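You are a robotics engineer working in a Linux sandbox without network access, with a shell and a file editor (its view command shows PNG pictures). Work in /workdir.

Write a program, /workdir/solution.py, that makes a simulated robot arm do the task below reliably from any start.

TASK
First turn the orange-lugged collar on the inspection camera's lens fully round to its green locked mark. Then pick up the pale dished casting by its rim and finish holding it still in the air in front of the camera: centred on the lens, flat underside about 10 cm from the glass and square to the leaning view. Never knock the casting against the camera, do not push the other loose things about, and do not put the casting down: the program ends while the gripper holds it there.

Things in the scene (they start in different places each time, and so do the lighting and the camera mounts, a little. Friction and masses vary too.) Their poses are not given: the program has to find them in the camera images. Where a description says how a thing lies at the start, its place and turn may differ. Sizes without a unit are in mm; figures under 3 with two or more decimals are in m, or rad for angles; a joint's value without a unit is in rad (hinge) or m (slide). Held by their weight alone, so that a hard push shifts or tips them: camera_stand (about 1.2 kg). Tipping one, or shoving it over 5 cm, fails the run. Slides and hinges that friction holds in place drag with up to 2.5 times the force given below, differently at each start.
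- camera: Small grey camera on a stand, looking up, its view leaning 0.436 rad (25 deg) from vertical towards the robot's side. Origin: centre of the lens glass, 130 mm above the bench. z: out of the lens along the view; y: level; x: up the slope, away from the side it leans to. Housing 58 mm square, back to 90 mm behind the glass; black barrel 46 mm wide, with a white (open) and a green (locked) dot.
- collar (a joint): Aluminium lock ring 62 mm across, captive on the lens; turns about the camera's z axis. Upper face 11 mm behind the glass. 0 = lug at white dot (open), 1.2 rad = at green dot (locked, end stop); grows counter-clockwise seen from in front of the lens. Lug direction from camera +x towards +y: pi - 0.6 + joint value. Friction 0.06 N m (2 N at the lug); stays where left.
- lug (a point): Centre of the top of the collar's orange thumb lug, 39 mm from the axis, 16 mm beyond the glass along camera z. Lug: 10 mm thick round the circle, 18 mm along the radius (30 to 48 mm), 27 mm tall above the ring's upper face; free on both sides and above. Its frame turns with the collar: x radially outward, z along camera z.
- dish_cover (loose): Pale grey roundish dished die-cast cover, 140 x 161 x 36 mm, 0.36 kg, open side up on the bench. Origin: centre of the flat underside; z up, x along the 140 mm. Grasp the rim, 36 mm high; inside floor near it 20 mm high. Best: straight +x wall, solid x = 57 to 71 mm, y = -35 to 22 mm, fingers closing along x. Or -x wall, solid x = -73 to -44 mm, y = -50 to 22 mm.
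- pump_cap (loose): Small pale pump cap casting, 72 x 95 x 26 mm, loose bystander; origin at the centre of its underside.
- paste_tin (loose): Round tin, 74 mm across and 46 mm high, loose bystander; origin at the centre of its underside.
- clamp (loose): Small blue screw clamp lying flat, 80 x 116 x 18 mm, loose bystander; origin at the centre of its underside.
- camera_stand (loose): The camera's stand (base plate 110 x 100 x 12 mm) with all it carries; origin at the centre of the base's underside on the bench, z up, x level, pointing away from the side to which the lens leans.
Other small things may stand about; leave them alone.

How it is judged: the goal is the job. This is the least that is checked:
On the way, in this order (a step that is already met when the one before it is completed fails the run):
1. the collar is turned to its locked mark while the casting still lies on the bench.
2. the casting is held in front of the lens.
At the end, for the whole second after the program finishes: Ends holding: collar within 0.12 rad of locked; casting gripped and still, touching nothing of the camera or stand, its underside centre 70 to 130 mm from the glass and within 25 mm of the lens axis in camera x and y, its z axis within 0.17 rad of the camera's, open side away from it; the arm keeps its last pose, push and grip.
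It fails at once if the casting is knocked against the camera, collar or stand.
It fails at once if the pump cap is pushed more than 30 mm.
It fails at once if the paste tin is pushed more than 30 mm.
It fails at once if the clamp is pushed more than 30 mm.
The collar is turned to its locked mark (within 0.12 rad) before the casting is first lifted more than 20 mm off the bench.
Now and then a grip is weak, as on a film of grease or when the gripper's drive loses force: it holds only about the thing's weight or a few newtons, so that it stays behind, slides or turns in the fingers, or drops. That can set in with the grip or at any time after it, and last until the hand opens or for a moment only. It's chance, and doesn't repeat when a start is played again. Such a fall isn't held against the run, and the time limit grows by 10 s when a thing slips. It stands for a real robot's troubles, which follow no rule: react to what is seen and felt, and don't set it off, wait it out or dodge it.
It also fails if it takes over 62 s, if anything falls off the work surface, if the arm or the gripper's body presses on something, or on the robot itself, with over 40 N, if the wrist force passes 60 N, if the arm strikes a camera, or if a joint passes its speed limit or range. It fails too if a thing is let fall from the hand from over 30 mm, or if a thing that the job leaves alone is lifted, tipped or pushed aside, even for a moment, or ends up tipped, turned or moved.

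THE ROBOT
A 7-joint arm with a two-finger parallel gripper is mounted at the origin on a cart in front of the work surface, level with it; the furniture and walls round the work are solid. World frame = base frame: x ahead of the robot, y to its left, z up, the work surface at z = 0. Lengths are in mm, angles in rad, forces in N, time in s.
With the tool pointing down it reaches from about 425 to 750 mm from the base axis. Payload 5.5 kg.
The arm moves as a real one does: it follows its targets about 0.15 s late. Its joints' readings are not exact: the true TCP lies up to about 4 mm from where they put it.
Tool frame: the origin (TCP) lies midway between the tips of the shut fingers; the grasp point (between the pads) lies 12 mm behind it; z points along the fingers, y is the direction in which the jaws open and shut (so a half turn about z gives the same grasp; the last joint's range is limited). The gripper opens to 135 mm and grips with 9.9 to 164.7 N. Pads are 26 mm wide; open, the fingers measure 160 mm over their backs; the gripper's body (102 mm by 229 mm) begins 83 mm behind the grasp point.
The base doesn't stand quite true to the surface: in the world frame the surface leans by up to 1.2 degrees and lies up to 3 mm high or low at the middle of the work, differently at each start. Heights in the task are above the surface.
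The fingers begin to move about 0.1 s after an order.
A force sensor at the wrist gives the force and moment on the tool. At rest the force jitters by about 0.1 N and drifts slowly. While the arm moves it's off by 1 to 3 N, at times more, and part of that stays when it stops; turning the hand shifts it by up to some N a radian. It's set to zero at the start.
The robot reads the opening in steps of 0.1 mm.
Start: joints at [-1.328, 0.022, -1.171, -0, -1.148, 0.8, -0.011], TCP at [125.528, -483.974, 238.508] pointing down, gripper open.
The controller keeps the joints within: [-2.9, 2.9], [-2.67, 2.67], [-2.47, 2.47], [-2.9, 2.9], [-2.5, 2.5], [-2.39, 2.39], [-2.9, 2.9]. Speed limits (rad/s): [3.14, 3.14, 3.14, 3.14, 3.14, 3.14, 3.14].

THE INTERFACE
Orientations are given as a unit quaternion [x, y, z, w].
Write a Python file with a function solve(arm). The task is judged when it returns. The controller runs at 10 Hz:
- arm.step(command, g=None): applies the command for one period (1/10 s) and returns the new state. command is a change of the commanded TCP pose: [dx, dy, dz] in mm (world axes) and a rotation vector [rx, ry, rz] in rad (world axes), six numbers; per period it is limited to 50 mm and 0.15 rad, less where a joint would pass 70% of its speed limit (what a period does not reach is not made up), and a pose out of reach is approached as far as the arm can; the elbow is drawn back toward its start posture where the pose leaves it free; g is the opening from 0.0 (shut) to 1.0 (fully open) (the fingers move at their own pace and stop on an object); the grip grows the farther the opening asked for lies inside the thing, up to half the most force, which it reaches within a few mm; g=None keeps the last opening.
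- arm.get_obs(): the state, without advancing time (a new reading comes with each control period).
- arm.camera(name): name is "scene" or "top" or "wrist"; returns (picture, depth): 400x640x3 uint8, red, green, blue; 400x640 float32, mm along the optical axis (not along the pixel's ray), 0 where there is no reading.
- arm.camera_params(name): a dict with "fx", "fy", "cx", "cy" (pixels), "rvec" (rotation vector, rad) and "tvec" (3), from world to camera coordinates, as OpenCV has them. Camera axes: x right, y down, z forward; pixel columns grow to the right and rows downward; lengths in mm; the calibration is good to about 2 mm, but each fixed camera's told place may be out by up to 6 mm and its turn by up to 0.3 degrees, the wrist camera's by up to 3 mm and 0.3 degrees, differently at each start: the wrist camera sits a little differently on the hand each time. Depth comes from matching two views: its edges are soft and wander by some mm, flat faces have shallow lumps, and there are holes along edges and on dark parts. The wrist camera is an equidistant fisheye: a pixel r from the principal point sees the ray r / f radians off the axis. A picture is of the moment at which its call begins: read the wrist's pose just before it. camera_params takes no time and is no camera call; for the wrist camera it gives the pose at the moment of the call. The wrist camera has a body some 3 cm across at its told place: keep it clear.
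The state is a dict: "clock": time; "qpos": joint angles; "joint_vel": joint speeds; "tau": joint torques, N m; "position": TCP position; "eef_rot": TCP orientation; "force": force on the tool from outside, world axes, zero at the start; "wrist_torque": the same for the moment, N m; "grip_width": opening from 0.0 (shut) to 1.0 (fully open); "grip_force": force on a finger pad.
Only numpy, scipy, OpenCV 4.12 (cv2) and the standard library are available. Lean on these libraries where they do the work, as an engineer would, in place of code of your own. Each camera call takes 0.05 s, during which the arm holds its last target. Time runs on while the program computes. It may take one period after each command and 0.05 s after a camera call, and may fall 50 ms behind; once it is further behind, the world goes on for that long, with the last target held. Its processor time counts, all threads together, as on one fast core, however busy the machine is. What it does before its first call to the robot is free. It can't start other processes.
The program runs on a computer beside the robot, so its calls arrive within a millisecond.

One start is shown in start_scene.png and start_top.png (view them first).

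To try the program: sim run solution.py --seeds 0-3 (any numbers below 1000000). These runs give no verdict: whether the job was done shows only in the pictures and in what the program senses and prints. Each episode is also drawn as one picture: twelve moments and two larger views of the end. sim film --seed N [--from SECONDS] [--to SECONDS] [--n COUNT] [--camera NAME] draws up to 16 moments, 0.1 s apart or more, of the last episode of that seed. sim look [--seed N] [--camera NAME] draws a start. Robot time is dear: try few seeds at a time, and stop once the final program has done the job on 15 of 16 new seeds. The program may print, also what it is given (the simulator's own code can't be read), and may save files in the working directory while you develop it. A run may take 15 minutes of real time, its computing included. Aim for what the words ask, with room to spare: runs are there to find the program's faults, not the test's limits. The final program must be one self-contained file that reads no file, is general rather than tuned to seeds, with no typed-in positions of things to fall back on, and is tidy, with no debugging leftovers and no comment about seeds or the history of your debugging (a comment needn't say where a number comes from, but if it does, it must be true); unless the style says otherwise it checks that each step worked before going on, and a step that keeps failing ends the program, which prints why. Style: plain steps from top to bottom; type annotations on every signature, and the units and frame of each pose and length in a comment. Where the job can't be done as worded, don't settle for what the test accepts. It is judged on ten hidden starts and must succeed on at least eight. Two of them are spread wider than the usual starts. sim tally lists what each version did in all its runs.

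View /workdir/start_scene.png

View /workdir/start_top.png

```bash
cd /workdir; ls -la; sim --help; sim run --help; sim look --help; sim film --help; python -V; nproc
```

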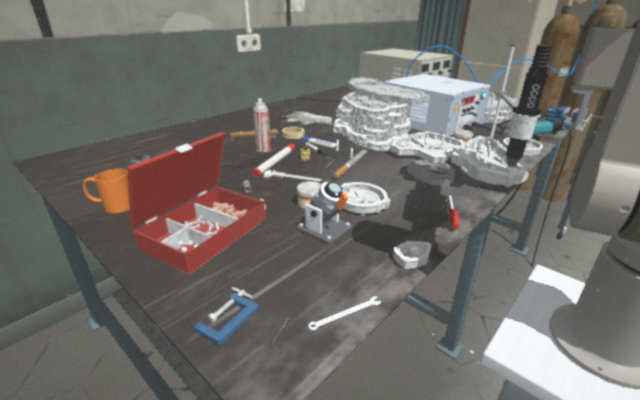

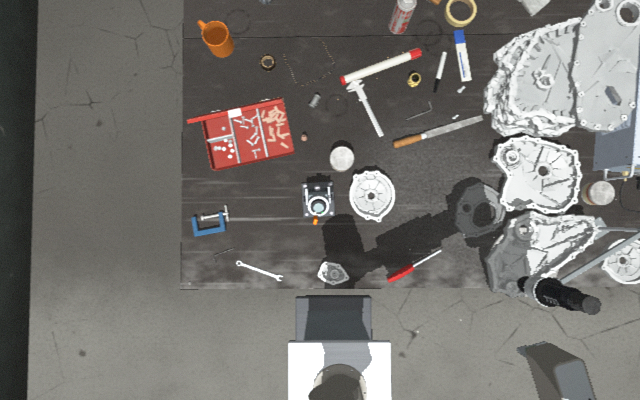

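```text
total 820
drwxr-xr-x  3 agent agent   4096 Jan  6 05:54 .
drwxr-xr-x 23 root  root    4096 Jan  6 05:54 ..
drwxr-xr-x  2 agent agent   4096 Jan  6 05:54 pics
-rw-r--r--  1 agent agent 385905 Jan  1  1970 start_scene.png
-rw-r--r--  1 agent agent 436544 Jan  1  1970 start_top.png
usage: sim [-h] {run,look,film,tally} ...

positional arguments:
  {run,look,film,tally}

options:
  -h, --help            show this help message and exit
usage: sim run [-h] [--seeds SEEDS] [--film] program

positional arguments:
  program

options:
  -h, --help     show this help message and exit
  --seeds SEEDS
  --film
usage: sim look [-h] [--seed SEED] [--camera CAMERA]

options:
  -h, --help       show this help message and exit
  --seed SEED
  --camera CAMERA
usage: sim film [-h] [--seed SEED] [--from START] [--to STOP] [--n N]
                [--camera CAMERA]

options:
  -h, --help       show this help message and exit
  --seed SEED
  --from START
  --to STOP
  --n N
  --camera CAMERA
Python 3.13.15
4
```

```bash
cd /workdir; mkdir -p data; cat > probe.py <<'E'
import numpy as np, pickle, time, os
def solve(arm):
    o=arm.get_obs(); print(o)
    d={'obs':o}
    for n in ['scene','top','wrist']:
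        d[n]=(arm.camera(n),arm.camera_params(n)); print(n,d[n][1])
    i=len(os.listdir('data'))
    pickle.dump(d,open(f'data/p{i}_{os.getpid()}.pkl','wb'))
E
sim run probe.py --seeds 0-1; ls data pics; for s in 1 2 3 4 5 6; do sim look --seed $s --camera top; done; python -c "import matplotlib" 
```

```text
seed 0: ran (1.45 s)
  peaks (forces smoothed over 0.04 s; joint_speed as a share of its limit): {'wrist_N': 0.04, 'joint_speed': 0.0}
  printed:
    {'clock': 0.0, 'qpos': array([-1.32840632e+00,  2.29715266e-02, -1.17155762e+00,  7.77467088e-05,
           -1.14815204e+00,  8.00182178e-01, -1.13847763e-02]), 'joint_vel': array([-1.09386175e-03, -5.96433076e-04, -1.26835489e-03, -2.21049119e-04,
            5.98900647e-04,  1.50308146e-03,  2.13604452e-05]), 'tau': array([-2.01468474e-01, -5.18895767e+01,  3.95963348e+01, -2.22459340e+00,
            4.11869703e+00, -3.86605989e-02,  5.58194804e-02]), 'position': array([ 125.48227455, -483.63764279,  237.97218912]), 'eef_rot': array([ 6.11928253e-01,  7.90913022e-01,  4.22828032e-04, -4.75603872e-04]), 'force': array([0., 0., 0.]), 'wrist_torque': array([-0.00421954, -0.00272935, -0.00634685]), 'grip_force': 0.0, 'grip_width': 0.9997410476472328}
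    scene {'fx': 359.9287578573933, 'fy': 359.9287578573933, 'cx': 325.06018795850616, 'cy': 198.1292950761565, 'rvec': array([ 0.80565447, -2.2826388 ,  1.33906221]), 'tvec': array([492.84725771, 236.45719097, 628.41789433])}
    top {'fx': 447.4097399206537, 'fy': 447.4097399206537, 'cx': 313.9897506692239, 'cy': 193.46262140187827, 'rvec': array([ 2.19237271, -2.18704973,  0.04772313]), 'tvec': array([  87.24452097,  629.54788571, 1385.11949521])}
    wrist {'fx': 359.88674916914096, 'fy': 359.88674916914096, 'cx': 324.16062821664, 'cy': 196.6233791162025, 'rvec': array([-2.82238297, -0.36081639, -0.05493401]), 'tvec': array([  21.87565145, -516.4808596 ,  293.53841509])}
seed 1: ran (1.45 s)
  peaks (forces smoothed over 0.04 s; joint_speed as a share of its limit): {'wrist_N': 0.03, 'joint_speed': 0.0}
  printed:
    {'clock': 0.0, 'qpos': array([-1.32840731e+00,  2.29818325e-02, -1.17156644e+00,  5.99203893e-05,
           -1.14814469e+00,  8.00204807e-01, -1.14039682e-02]), 'joint_vel': array([-1.06832536e-03,  2.03521740e-05,  1.52829593e-03,  1.09173609e-03,
            4.90947910e-04,  8.27073639e-04,  4.13819390e-04]), 'tau': array([ 6.20518768e-01, -5.22757629e+01,  4.71512679e+01, -1.91644100e+00,
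            4.09848387e+00,  2.67821308e-02,  5.44134343e-02]), 'position': array([ 125.47073233, -483.63093985,  237.96368008]), 'eef_rot': array([ 6.11923644e-01,  7.90916574e-01,  4.27017506e-04, -4.94229938e-04]), 'force': array([0., 0., 0.]), 'wrist_torque': array([ 0.00626314, -0.01432977,  0.00423961]), 'grip_force': 0.0, 'grip_width': 0.9997410476472328}
    scene {'fx': 359.9287578573933, 'fy': 359.9287578573933, 'cx': 325.06018795850616, 'cy': 198.1292950761565, 'rvec': array([ 0.88888387, -2.26343817,  1.34097593]), 'tvec': array([527.76116829, 260.8999233 , 620.82924962])}
    top {'fx': 447.4097399206537, 'fy': 447.4097399206537, 'cx': 313.9897506692239, 'cy': 193.46262140187827, 'rvec': array([ 2.19755947, -2.24006137,  0.02226589]), 'tvec': array([  82.31779843,  593.37951961, 1404.1197456 ])}
    wrist {'fx': 359.88674916914096, 'fy': 359.88674916914096, 'cx': 324.16062821664, 'cy': 196.6233791162025, 'rvec': array([-2.82237356, -0.36079663, -0.05492218]), 'tvec': array([  21.87954125, -516.48781733,  293.53501767])}
2 run
data:
p0_890.pkl
p1_889.pkl

pics:
picture: /workdir/pics/look_1.png
picture: /workdir/pics/look_2.png
picture: /workdir/pics/look_3.png
picture: /workdir/pics/look_4.png
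picture: /workdir/pics/look_5.png
picture: /workdir/pics/look_6.png
Traceback (most recent call last):
  File "<string>", line 1, in <module>
    import matplotlib
ModuleNotFoundError: No module named 'matplotlib'
```

```bash
cd /workdir; for s in 7 8 9; do sim look --seed $s --camera top; done; ls pics; python -c "
import cv2,numpy as np
ims=[cv2.imread(f'pics/look_{i}.png') for i in range(1,10)]
print(ims[0].shape)
ims=[cv2.resize(i[80:330,170:530],None,fx=1.7,fy=1.7) for i in ims]
cv2.imwrite('pics/m.png',np.vstack([np.hstack(ims[i:i+3]) for i in (0,3,6)]))
import pickle,glob
d=pickle.load(open(sorted(glob.glob('data/p0*'))[0],'rb'))
rows=[]
for n in ['scene','top','wrist']:
  (im,de),p=d[n]
  v=de[de>0];lo,hi=np.percentile(v,[1,70])
  c=cv2.applyColorMap(np.clip((de-lo)/(hi-lo)*255,0,255).astype('u1'),cv2.COLORMAP_TURBO);c[de==0]=0
  rows.append(np.hstack([im[...,::-1],c]))
cv2.imwrite('pics/d.png',np.vstack(rows))
"
```

View /workdir/pics/m.png

View /workdir/pics/d.png

```text
picture: /workdir/pics/look_7.png
picture: /workdir/pics/look_8.png
picture: /workdir/pics/look_9.png
look_1.png
look_2.png
look_3.png
look_4.png
look_5.png
look_6.png
look_7.png
look_8.png
look_9.png
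(400, 640, 3)
```

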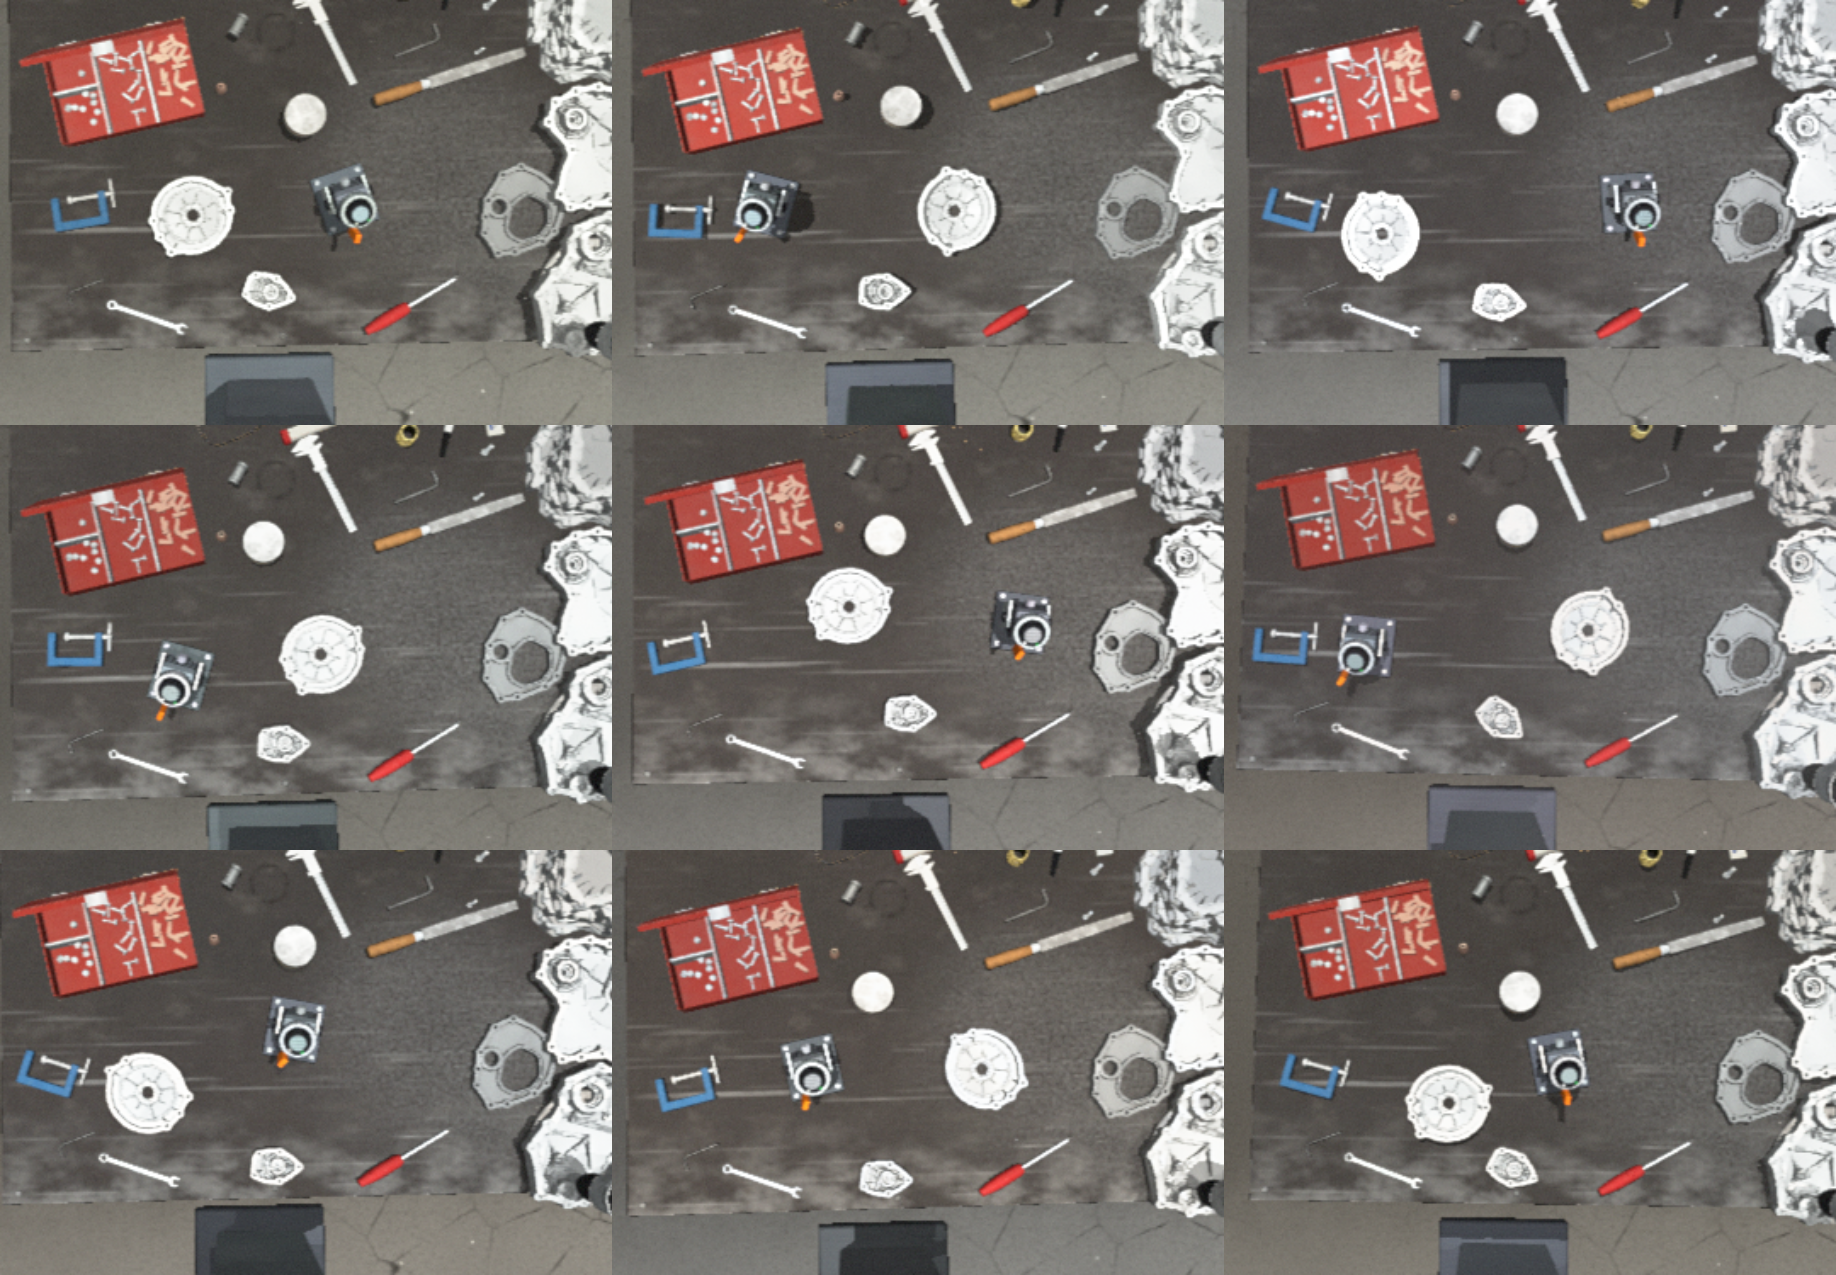

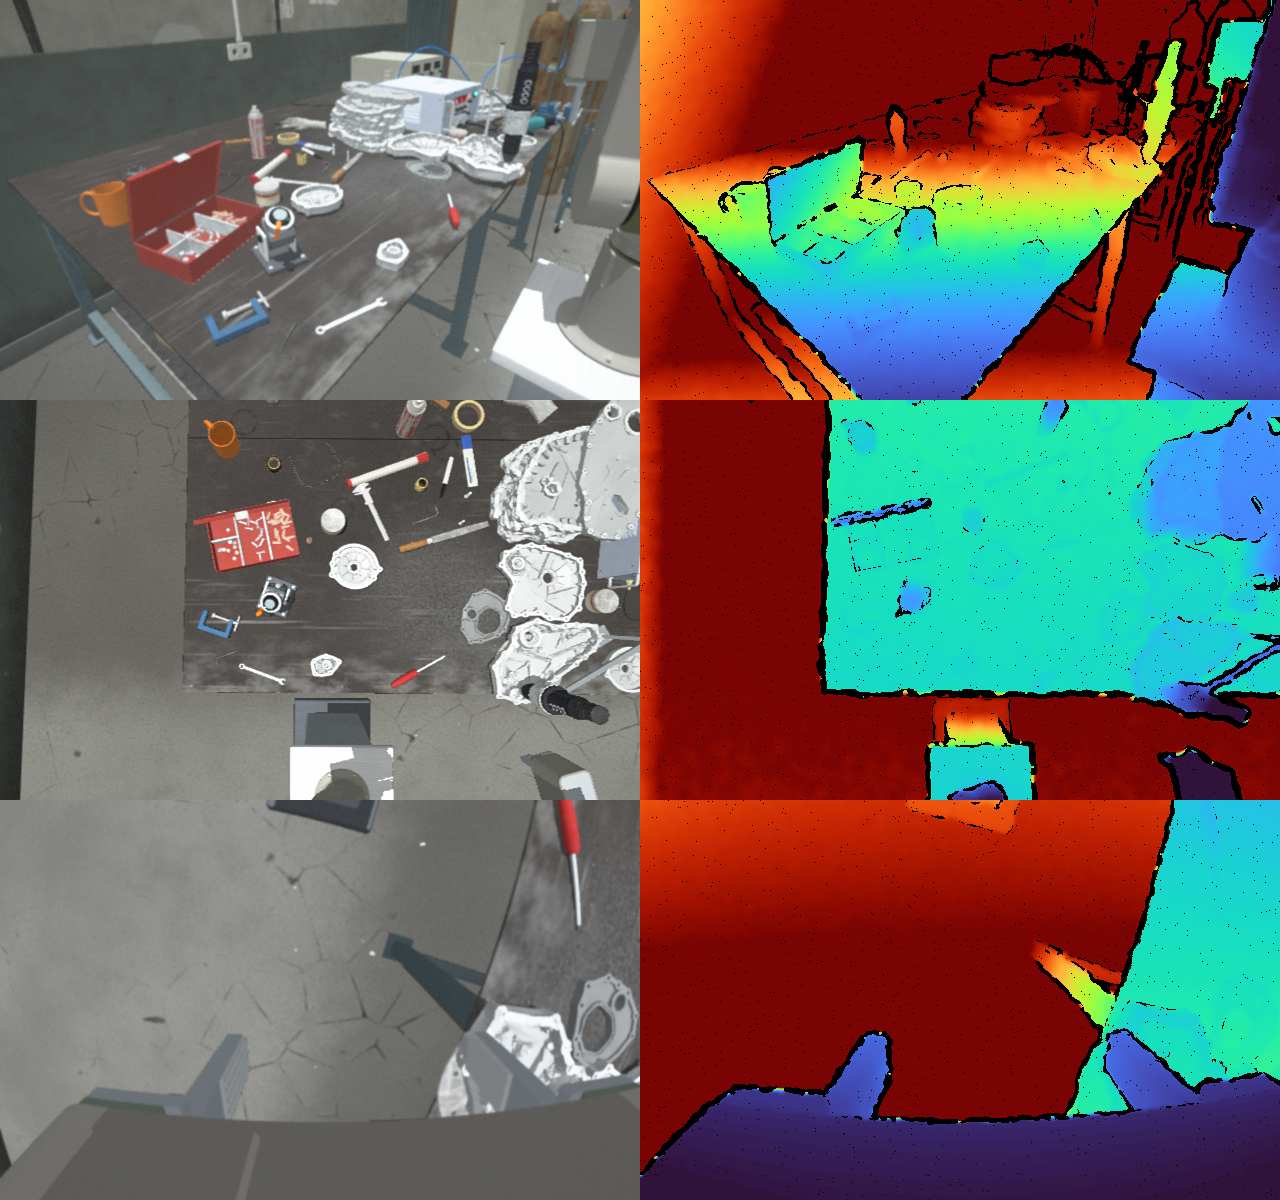

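```bash
cd /workdir; cat > u.py <<'E'
import cv2,numpy as np,pickle,glob
from scipy.spatial.transform import Rotation as Rot
np.set_printoptions(precision=3,suppress=True,linewidth=150)
def cloud(de,p,fish=False):
    v,u=np.mgrid[:400,:640]
    x=(u-p['cx'])/p['fx'];y=(v-p['cy'])/p['fy']
    if fish:
        r=np.hypot(x,y)+1e-9;s=np.tan(r)/r;x=x*s;y=y*s
    P=np.stack([x*de,y*de,de],-1)
    R=cv2.Rodrigues(p['rvec'])[0]
    W=(P-p['tvec'])@R
    W[de==0]=np.nan
    return W
def col(z,lo,hi):
    c=cv2.applyColorMap(np.clip((np.nan_to_num(z)-lo)/(hi-lo)*255,0,255).astype('u1'),cv2.COLORMAP_TURBO);c[np.isnan(z)]=0
    return c
E
python -c "
from u import *
for f in sorted(glob.glob('data/p*')):
  d=pickle.load(open(f,'rb'));o=d['obs']
  Rt=Rot.from_quat(o['eef_rot']).as_matrix()
  for n in ['scene','top','wrist']:
    p=d[n][1];R=cv2.Rodrigues(p['rvec'])[0];c=-R.T@p['tvec'];print(n,c)
  print(Rt.T@(c-o['position']));print(Rt.T@R.T)
  (im,de),p=d['top'];W=cloud(de,p)
  cv2.imwrite('pics/d.png',np.vstack([cv2.resize(col(W[:,160:,2],-10,h),None,fx=2,fy=1.6,interpolation=0) for h in (60,400)]))
  for px in [(300,570),(310,600),(290,530),(380,560),(200,560),(150,530),(120,230),(290,200),(290,400),(250,500)]: print(px,W[px])
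  (im,de),p=d['wrist'];W=cloud(de,p,True);T=(W-o['position'])@Rt
  for px in [(245,235),(260,235),(245,480),(260,480),(350,320)]: print(px,T[px])
"
```

View /workdir/pics/d.png

```text
scene [ 84.53  642.742 522.931]
top [ 554.702   75.115 1417.449]
wrist [  81.147 -399.894  432.315]
[  92.44   -21.871 -194.227]
[[ 0.001 -0.955 -0.295]
 [ 1.     0.     0.001]
 [-0.    -0.295  0.955]]
(300, 570) [ 360.065 -523.558  336.224]
(310, 600) [ 353.638 -542.349  419.25 ]
(290, 530) [ 353.865 -515.753  151.291]
(380, 560) [ 220.882 -424.264  470.351]
(200, 560) [ 610.481 -676.049   20.314]
(150, 530) [ 765.831 -583.712   26.851]
(120, 230) [nan nan nan]
(290, 200) [nan nan nan]
(290, 400) [ 329.739 -179.384    9.917]
(250, 500) [ 456.267 -481.475   34.737]
(245, 235) [ 10.792 -70.406 -19.339]
(260, 235) [  7.132 -68.277 -30.093]
(245, 480) [  9.416  67.526 -19.137]
(260, 480) [  1.315  67.686 -22.244]
(350, 320) [  31.847  -22.831 -125.927]
scene [109.135 667.481 524.012]
top [ 577.345   81.748 1410.822]
wrist [  81.141 -399.898  432.318]
[  92.435  -21.87  -194.236]
[[ 0.001 -0.955 -0.295]
 [ 1.     0.     0.001]
 [-0.    -0.295  0.955]]
(300, 570) [ 329.489 -520.808  364.725]
(310, 600) [   -3.667 -1351.181  -818.217]
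(290, 530) [nan nan nan]
(380, 560) [ 184.299 -438.713  462.596]
(200, 560) [ 559.512 -698.704   15.625]
(150, 530) [ 718.86  -612.877    6.603]
(120, 230) [834.687 334.343 -16.232]
(290, 200) [nan nan nan]
(290, 400) [ 117.083 -353.581 -815.611]
(250, 500) [ 409.567 -497.692   36.459]
(245, 235) [  9.056 -71.43  -15.66 ]
(260, 235) [  2.694 -70.684 -21.59 ]
(245, 480) [ 10.454  66.392 -21.371]
(260, 480) [  4.584  64.459 -28.456]
(350, 320) [  32.957  -22.814 -127.198]
```

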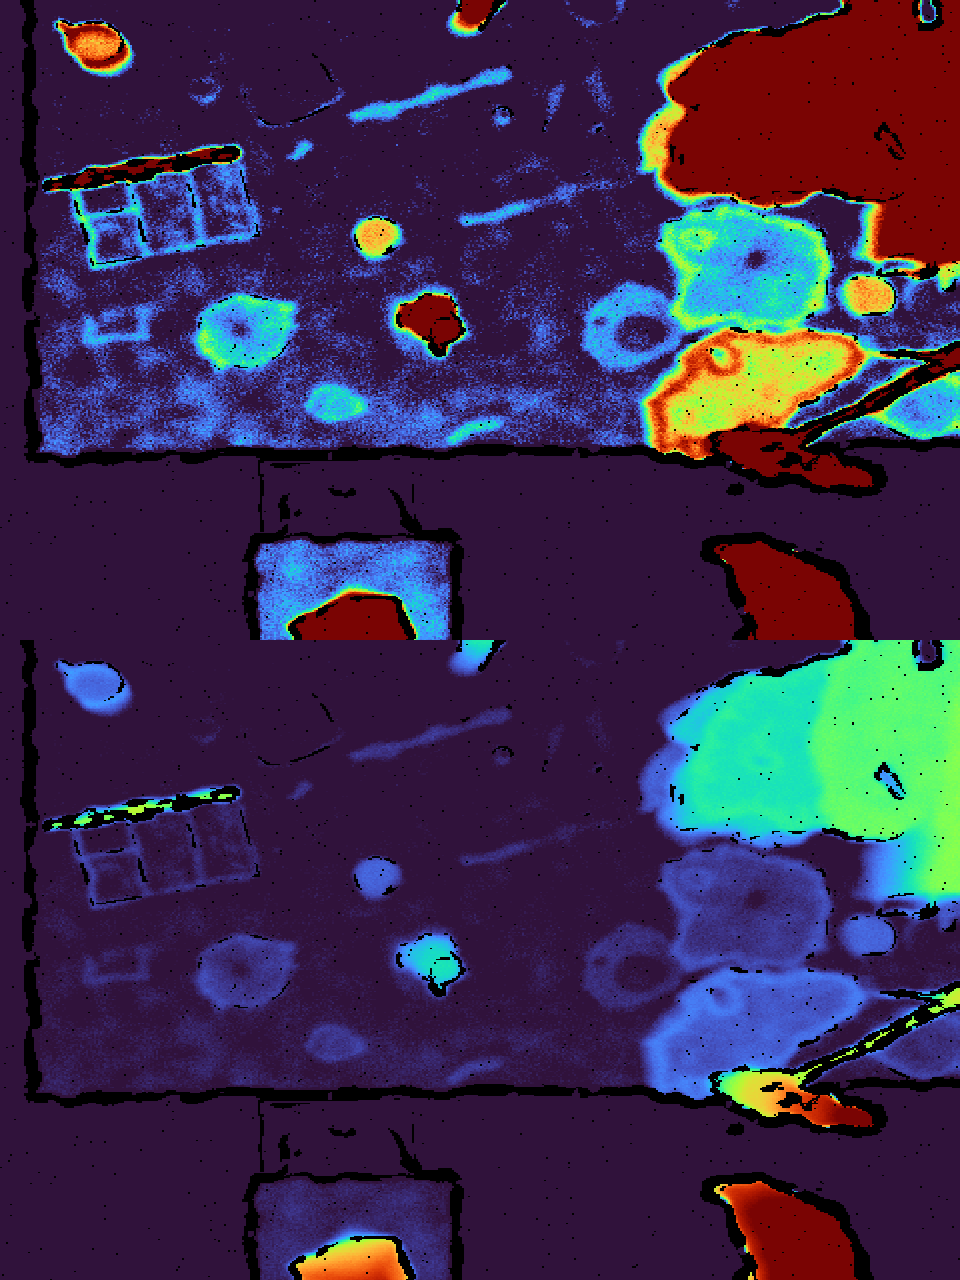

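```bash
cd /workdir; cat > probe.py <<'E'
import numpy as np, pickle, time, os, cv2
from scipy.spatial.transform import Rotation as Rot, Slerp
def cloud(de,p):
    v,u=np.mgrid[:400,:640]
    P=np.stack([(u-p['cx'])/p['fx']*de,(v-p['cy'])/p['fy']*de,de],-1)
    W=(P-p['tvec'])@cv2.Rodrigues(p['rvec'])[0]
    W[de==0]=np.nan
    return W
def solve(arm):
    o=arm.get_obs(); log=[]; shots={}
    S={'p':o['position'].copy(),'R':Rot.from_quat(o['eef_rot'])}
    def shot(name,cam='wrist'):
        o=arm.get_obs();p=arm.camera_params(cam);shots[name]=(arm.camera(cam),p,o);return shots[name]
    def to(p,R,g=None):
        o=arm.step(np.r_[p-S['p'],(R*S['R'].inv()).as_rotvec()],g);S['p']=p;S['R']=R;log.append((o,p,R.as_quat()))
    def move(p,R,g=None,v=300,w=1.0,settle=5,polar=False):
        p0,R0=S['p'],S['R'];rv=(R*R0.inv()).as_rotvec()
        n=int(np.ceil(15*max(np.linalg.norm(p-p0)/v,np.linalg.norm(rv)/w)))+2
        for i in range(1,n+1):
            s=.5-.5*np.cos(np.pi*i/n);q=p0+s*(p-p0)
            if polar:
                a0,a1=np.arctan2(p0[1],p0[0]),np.arctan2(p[1],p[0]);r=np.hypot(*p0[:2])*(1-s)+s*np.hypot(*p[:2]);a=a0+s*(a1-a0)
                q=np.array([r*np.cos(a),r*np.sin(a),q[2]])
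            to(q,Rot.from_rotvec(s*rv)*R0,g)
        for i in range(settle): to(p,R,g)
    def down(yaw): return Rot.from_euler('z',yaw)*Rot.from_euler('y',np.pi)
    (im,de),p,_=shot('top','top');shot('scene','scene')
    W=cloud(de,p);hsv=cv2.cvtColor(im,cv2.COLOR_RGB2HSV)
    reg=(W[...,0]>380)&(W[...,0]<780)&(abs(W[...,1])<380)
    m=reg&(W[...,2]>90)&(W[...,2]<160)
    n,l,st,_=cv2.connectedComponentsWithStats(m.astype('u1'));k=1+np.argmax(st[1:,4]);cam=np.median(W[l==k],0)
    m=cv2.morphologyEx((hsv[...,2]>170).astype('u1'),cv2.MORPH_CLOSE,np.ones((3,3)))&reg
    n,l,st,_=cv2.connectedComponentsWithStats(m.astype('u1'));k=1+np.argmax(st[1:,4]);dish=np.median(W[l==k],0)
    print(cam,dish)
    move(np.array([440,-120,280.]),down(-0.27),g=0,polar=True,settle=0)
    z=np.array([-np.sin(.436),0,np.cos(.436)]);G=np.array([cam[0]-15,cam[1],130])
    T=Rot.from_euler('y',-.436)
    move(G+z*90,T*down(0));shot('cam_shut')
    move(G+z*90,T*down(0),g=1,settle=14);shot('cam')
    move(G+z*60,T*down(.9));shot('cam2')
    move(G+z*100,down(0),settle=0)
    move(np.array([dish[0],dish[1],200]),down(0));shot('dish_hi')
    move(np.array([dish[0],dish[1],110]),down(0));shot('dish')
    shots['log']=log
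    pickle.dump(shots,open(f'data/c_{int(cam[0])}_{int(cam[1])}.pkl','wb'))
E
sim run probe.py --seeds 1-3; ls data pics
```

```text
seed 1: ran (14.65 s)
  peaks (forces smoothed over 0.04 s; joint_speed as a share of its limit): {'wrist_N': 1.94, 'joint_speed': 0.3}
  printed:
    [ 568.11695009 -109.73184285  113.00434077] [556.30173636 172.7048407    8.7822656 ]
seed 2: ran (16.25 s)
  peaks (forces smoothed over 0.04 s; joint_speed as a share of its limit): {'wrist_N': 1.95, 'joint_speed': 0.28}
  printed:
    [590.18404004 251.48332981 114.07242992] [ 577.11818393 -107.24552584    8.38086134]
seed 3: ran (15.45 s)
  peaks (forces smoothed over 0.04 s; joint_speed as a share of its limit): {'wrist_N': 1.97, 'joint_speed': 0.33}
  printed:
    [ 572.42042486 -215.45206041  118.95870505] [535.27239733 243.33572289  14.43757129]
seed 1 drawn, picture: /workdir/pics/film_5_1.png
seed 2 drawn, picture: /workdir/pics/film_5_2.png
seed 3 drawn, picture: /workdir/pics/film_5_3.png
3 run
data:
c_568_-109.pkl
c_572_-215.pkl
c_590_251.pkl
p0_890.pkl
p1_889.pkl

pics:
d.png
film_5_1.png
film_5_2.png
film_5_3.png
look_1.png
look_2.png
look_3.png
look_4.png
look_5.png
look_6.png
look_7.png
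look_8.png
look_9.png
m.png
```

```bash
cd /workdir; python -c "
from u import *
rows=[]
for k in ['cam_shut','cam','cam2','dish']:
  rows.append(np.hstack([pickle.load(open(f,'rb'))[k][0][0][...,::-1] for f in sorted(glob.glob('data/c_*'))]))
cv2.imwrite('pics/d.png',np.vstack(rows))
d=pickle.load(open(sorted(glob.glob('data/c_*'))[0],'rb'))
for o,p,q in d['log'][::3]: print(round(o['clock'],2),o['position']-p,(Rot.from_quat(o['eef_rot'])*Rot.from_quat(q).inv()).as_rotvec(),o['qpos'],o['force'],o['wrist_torque'],round(o['grip_width'],2),round(o['grip_force'],1))
"
```

View /workdir/pics/d.png

View /workdir/pics/film_5_1.png

```text
0.2 [-1.683 -0.585 -0.133] [ 0.     0.    -0.004] [-1.328  0.023 -1.172  0.    -1.148  0.8   -0.011] [-0.044 -0.049 -0.118] [-0.01  -0.028  0.007] 1.0 0.0
0.5 [-14.028  -6.705  -1.777] [-0.001 -0.    -0.031] [-1.303  0.022 -1.172  0.    -1.148  0.8   -0.011] [-0.672  0.778  0.18 ] [ 0.024  0.077 -0.003] 0.62 0.0
0.8 [-22.883 -14.37   -1.782] [-0.005 -0.002 -0.053] [-1.217  0.012 -1.172  0.    -1.153  0.8   -0.011] [-0.379 -0.36  -0.029] [-0.022  0.048 -0.015] 0.17 0.0
1.1 [-27.43  -23.046  -2.333] [-0.006 -0.003 -0.071] [-1.084 -0.001 -1.172  0.    -1.161  0.804 -0.011] [-0.351  0.148 -0.247] [-0.033  0.025 -0.007] 0.0 0.0
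1.4 [-25.988 -30.458  -2.738] [-0.005 -0.004 -0.081] [-0.916 -0.016 -1.172  0.    -1.171  0.809 -0.011] [ 1.349  0.634 -0.294] [-0.011 -0.022 -0.015] 0.0 0.0
1.7 [-19.813 -33.943  -3.01 ] [-0.004 -0.005 -0.08 ] [-0.735 -0.033 -1.172  0.    -1.182  0.816 -0.011] [ 0.518  0.649 -0.306] [-0.    -0.018 -0.022] 0.0 0.0
2.0 [-11.997 -31.707  -3.162] [-0.002 -0.004 -0.069] [-0.562 -0.049 -1.172  0.    -1.192  0.822 -0.011] [ 1.355  1.911 -0.139] [ 0.042 -0.024 -0.025] 0.0 0.0
2.3 [ -5.11  -24.237  -2.475] [-0.002 -0.004 -0.05 ] [-0.418 -0.062 -1.17   0.    -1.2    0.828 -0.011] [1.794 2.644 0.271] [ 0.039 -0.003 -0.023] 0.0 0.0
2.6 [ -1.175 -12.871  -1.229] [-0.001 -0.004 -0.025] [-0.321 -0.07  -1.169  0.    -1.206  0.833 -0.011] [ 0.892  3.108 -0.081] [ 0.062 -0.006 -0.04 ] 0.0 0.0
2.9 [-1.573 -1.706  2.291] [ 0.001  0.008 -0.008] [-0.282 -0.074 -1.167  0.    -1.209  0.837 -0.01 ] [ 0.801  2.727 -0.68 ] [ 0.039 -0.006 -0.035] 0.0 0.0
3.2 [-15.483  -2.519  14.703] [ 0.007  0.078 -0.047] [-0.28  -0.143 -1.253  0.009 -1.209  0.75  -0.052] [1.666 3.168 0.211] [ 0.112  0.124 -0.044] 0.0 0.0
3.5 [-18.881  -0.778  15.361] [ 0.01   0.093 -0.049] [-0.311 -0.309 -1.483  0.063 -1.198  0.525 -0.187] [ 0.273  2.995 -0.153] [ 0.047  0.438 -0.04 ] 0.0 0.0
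3.8 [-8.179  1.867  5.552] [ 0.003  0.034 -0.011] [-0.367 -0.436 -1.674  0.14  -1.175  0.351 -0.334] [ 0.433  3.183 -0.078] [ 0.047  0.716 -0.054] 0.0 0.0
4.1 [-1.094  0.523  1.101] [-0.001  0.002  0.001] [-0.384 -0.458 -1.712  0.159 -1.164  0.319 -0.367] [-0.322  3.164  0.23 ] [ 0.017  0.765 -0.056] 0.0 0.0
4.45 [-0.126 -0.408  0.6  ] [-0.    -0.001 -0.   ] [-0.386 -0.459 -1.715  0.161 -1.16   0.318 -0.368] [-0.504  2.981  0.431] [ 0.006  0.773 -0.042] 0.0 0.0
4.75 [ 0.454 -0.591  0.754] [-0.    -0.002 -0.   ] [-0.386 -0.459 -1.716  0.161 -1.158  0.318 -0.368] [-0.343  3.18   0.574] [ 0.031  0.788 -0.019] 0.39 0.0
5.05 [ 0.99  -0.815  0.995] [-0.001 -0.004 -0.001] [-0.386 -0.46  -1.717  0.161 -1.156  0.318 -0.368] [-0.397  2.941  0.755] [ 0.031  0.782 -0.027] 0.84 0.0
5.35 [ 1.446 -1.025  1.203] [-0.001 -0.005 -0.001] [-0.386 -0.461 -1.717  0.161 -1.155  0.318 -0.368] [-0.247  3.05   0.844] [ 0.027  0.774 -0.038] 1.0 0.0
5.65 [ 0.413 -0.602  0.719] [-0.    -0.002 -0.   ] [-0.386 -0.461 -1.718  0.161 -1.154  0.322 -0.368] [-0.279  3.05   0.734] [ 0.013  0.764 -0.036] 1.0 0.0
5.95 [ 0.131 -0.488  0.59 ] [-0.    -0.002 -0.   ] [-0.386 -0.461 -1.718  0.161 -1.153  0.324 -0.368] [-0.371  3.045  0.813] [ 0.026  0.785 -0.027] 1.0 0.0
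6.3 [-0.787 -0.589  2.194] [ 0.02  -0.001 -0.043] [-0.386 -0.462 -1.72   0.161 -1.151  0.325 -0.397] [-0.463  3.167  0.555] [ 0.032  0.779 -0.051] 1.0 0.0
6.6 [-3.156 -0.884  5.037] [ 0.043 -0.001 -0.092] [-0.386 -0.462 -1.728  0.161 -1.144  0.325 -0.546] [-0.103  3.354  0.471] [ 0.02   0.756 -0.054] 1.0 0.0
6.9 [-5.533 -0.811  6.913] [ 0.053  0.001 -0.111] [-0.385 -0.459 -1.739  0.161 -1.134  0.323 -0.785] [-0.428  3.573  0.069] [ 0.021  0.774 -0.045] 1.0 0.0
7.2 [-4.864 -0.489  6.467] [ 0.045  0.001 -0.092] [-0.381 -0.451 -1.751  0.161 -1.123  0.314 -1.036] [-1.367  3.953  0.134] [-0.01   0.763 -0.05 ] 1.0 0.0
7.5 [-3.933 -0.191  4.886] [ 0.023  0.001 -0.043] [-0.378 -0.446 -1.758  0.161 -1.116  0.308 -1.213] [-1.515  4.238  0.623] [ 0.012  0.78  -0.062] 1.0 0.0
7.8 [-0.839  0.507  2.152] [ 0.005 -0.002 -0.002] [-0.375 -0.439 -1.761  0.161 -1.113  0.299 -1.264] [-1.311  4.116  0.731] [-0.003  0.758 -0.038] 1.0 0.0
8.1 [0.286 1.319 0.875] [ 0.004 -0.002  0.001] [-0.372 -0.435 -1.761  0.161 -1.113  0.296 -1.266] [-1.153  4.384  0.632] [ 0.047  0.768 -0.013] 1.0 0.0
8.45 [ 1.625 -0.077 -4.646] [-0.008 -0.022  0.043] [-0.358 -0.424 -1.754  0.144 -1.113  0.296 -1.227] [-0.376  3.965 -0.203] [-0.033  0.656 -0.051] 1.0 0.0
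8.75 [ 3.011 -0.197 -6.402] [-0.019 -0.045  0.091] [-0.295 -0.36  -1.675  0.079 -1.113  0.355 -1.028] [-0.756  4.282  0.017] [ 0.054  0.665 -0.066] 1.0 0.0
9.05 [ 3.43  -0.432 -7.264] [-0.024 -0.055  0.114] [-0.231 -0.239 -1.533  0.012 -1.113  0.473 -0.748] [0.347 4.007 0.06 ] [ 0.093  0.45  -0.055] 1.0 0.0
9.35 [ 3.495 -0.627 -6.823] [-0.022 -0.05   0.102] [-0.207 -0.095 -1.367 -0.013 -1.11   0.617 -0.488] [0.109 3.307 0.37 ] [ 0.086  0.242 -0.072] 1.0 0.0
9.65 [ 2.708 -0.551 -5.252] [-0.018 -0.03   0.064] [-0.208  0.019 -1.233 -0.014 -1.105  0.736 -0.306] [1.098 2.964 0.309] [ 0.043  0.087 -0.063] 1.0 0.0
9.95 [ 0.309 -2.665 -1.54 ] [-0.006 -0.004  0.01 ] [-0.218  0.069 -1.172 -0.005 -1.103  0.793 -0.229] [ 0.628  2.601 -0.309] [ 0.     0.004 -0.06 ] 1.0 0.0
10.25 [ -2.232 -22.098   2.147] [-0.002 -0.003 -0.004] [-0.192  0.071 -1.167 -0.001 -1.103  0.798 -0.188] [0.8   1.963 0.181] [-0.097  0.041 -0.035] 1.0 0.0
10.55 [ -5.843 -33.121   5.134] [-0.     0.    -0.002] [-0.088  0.075 -1.167 -0.    -1.103  0.798 -0.086] [ 0.77   1.686 -0.158] [-0.058  0.021 -0.042] 1.0 0.0
10.85 [ -7.527 -36.523   2.676] [-0.     0.004 -0.002] [ 0.053  0.106 -1.153 -0.    -1.089  0.798  0.054] [0.106 3.686 0.572] [ 0.021  0.011 -0.06 ] 1.0 0.0
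11.15 [ -4.705 -29.134   2.141] [-0.    -0.001 -0.001] [ 0.183  0.163 -1.107 -0.    -1.06   0.811  0.184] [ 1.348  3.023 -0.232] [ 0.049  0.008 -0.031] 1.0 0.0
11.45 [ -2.087 -12.973   1.157] [-0.    -0.001 -0.001] [ 0.267  0.218 -1.059 -0.    -1.032  0.833  0.268] [ 1.182  3.2   -0.201] [ 0.088 -0.002 -0.055] 1.0 0.0
11.75 [-0.111 -0.753  0.498] [-0.    -0.001 -0.   ] [ 0.29   0.236 -1.041 -0.    -1.023  0.84   0.29 ] [ 0.914  2.955 -0.282] [ 0.019 -0.008 -0.052] 1.0 0.0
12.05 [ 0.075 -0.402  0.598] [ 0.    -0.001 -0.   ] [ 0.291  0.236 -1.04  -0.    -1.023  0.84   0.291] [ 0.764  2.471 -0.235] [-0.001  0.024 -0.045] 1.0 0.0
12.4 [-0.735 -0.526 23.613] [-0.001  0.002 -0.   ] [ 0.291  0.236 -1.064 -0.    -1.023  0.821  0.291] [1.124 2.534 1.812] [ 0.021 -0.015 -0.033] 1.0 0.0
12.7 [-0.699 -0.528 20.557] [-0.001  0.003 -0.   ] [ 0.291  0.237 -1.171 -0.    -1.011  0.726  0.291] [0.53  2.842 0.165] [ 0.018  0.002 -0.052] 1.0 0.0
13.0 [ 0.102 -0.27   2.363] [ 0.    -0.002  0.   ] [ 0.291  0.237 -1.217 -0.    -1.003  0.683  0.291] [1.035 2.417 0.056] [-0.012  0.007 -0.038] 1.0 0.0
13.3 [ 0.417 -0.164  1.47 ] [ 0.    -0.003  0.   ] [ 0.291  0.237 -1.219 -0.    -1.003  0.68   0.291] [0.856 2.894 0.32 ] [ 0.026 -0.001 -0.032] 1.0 0.0
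```

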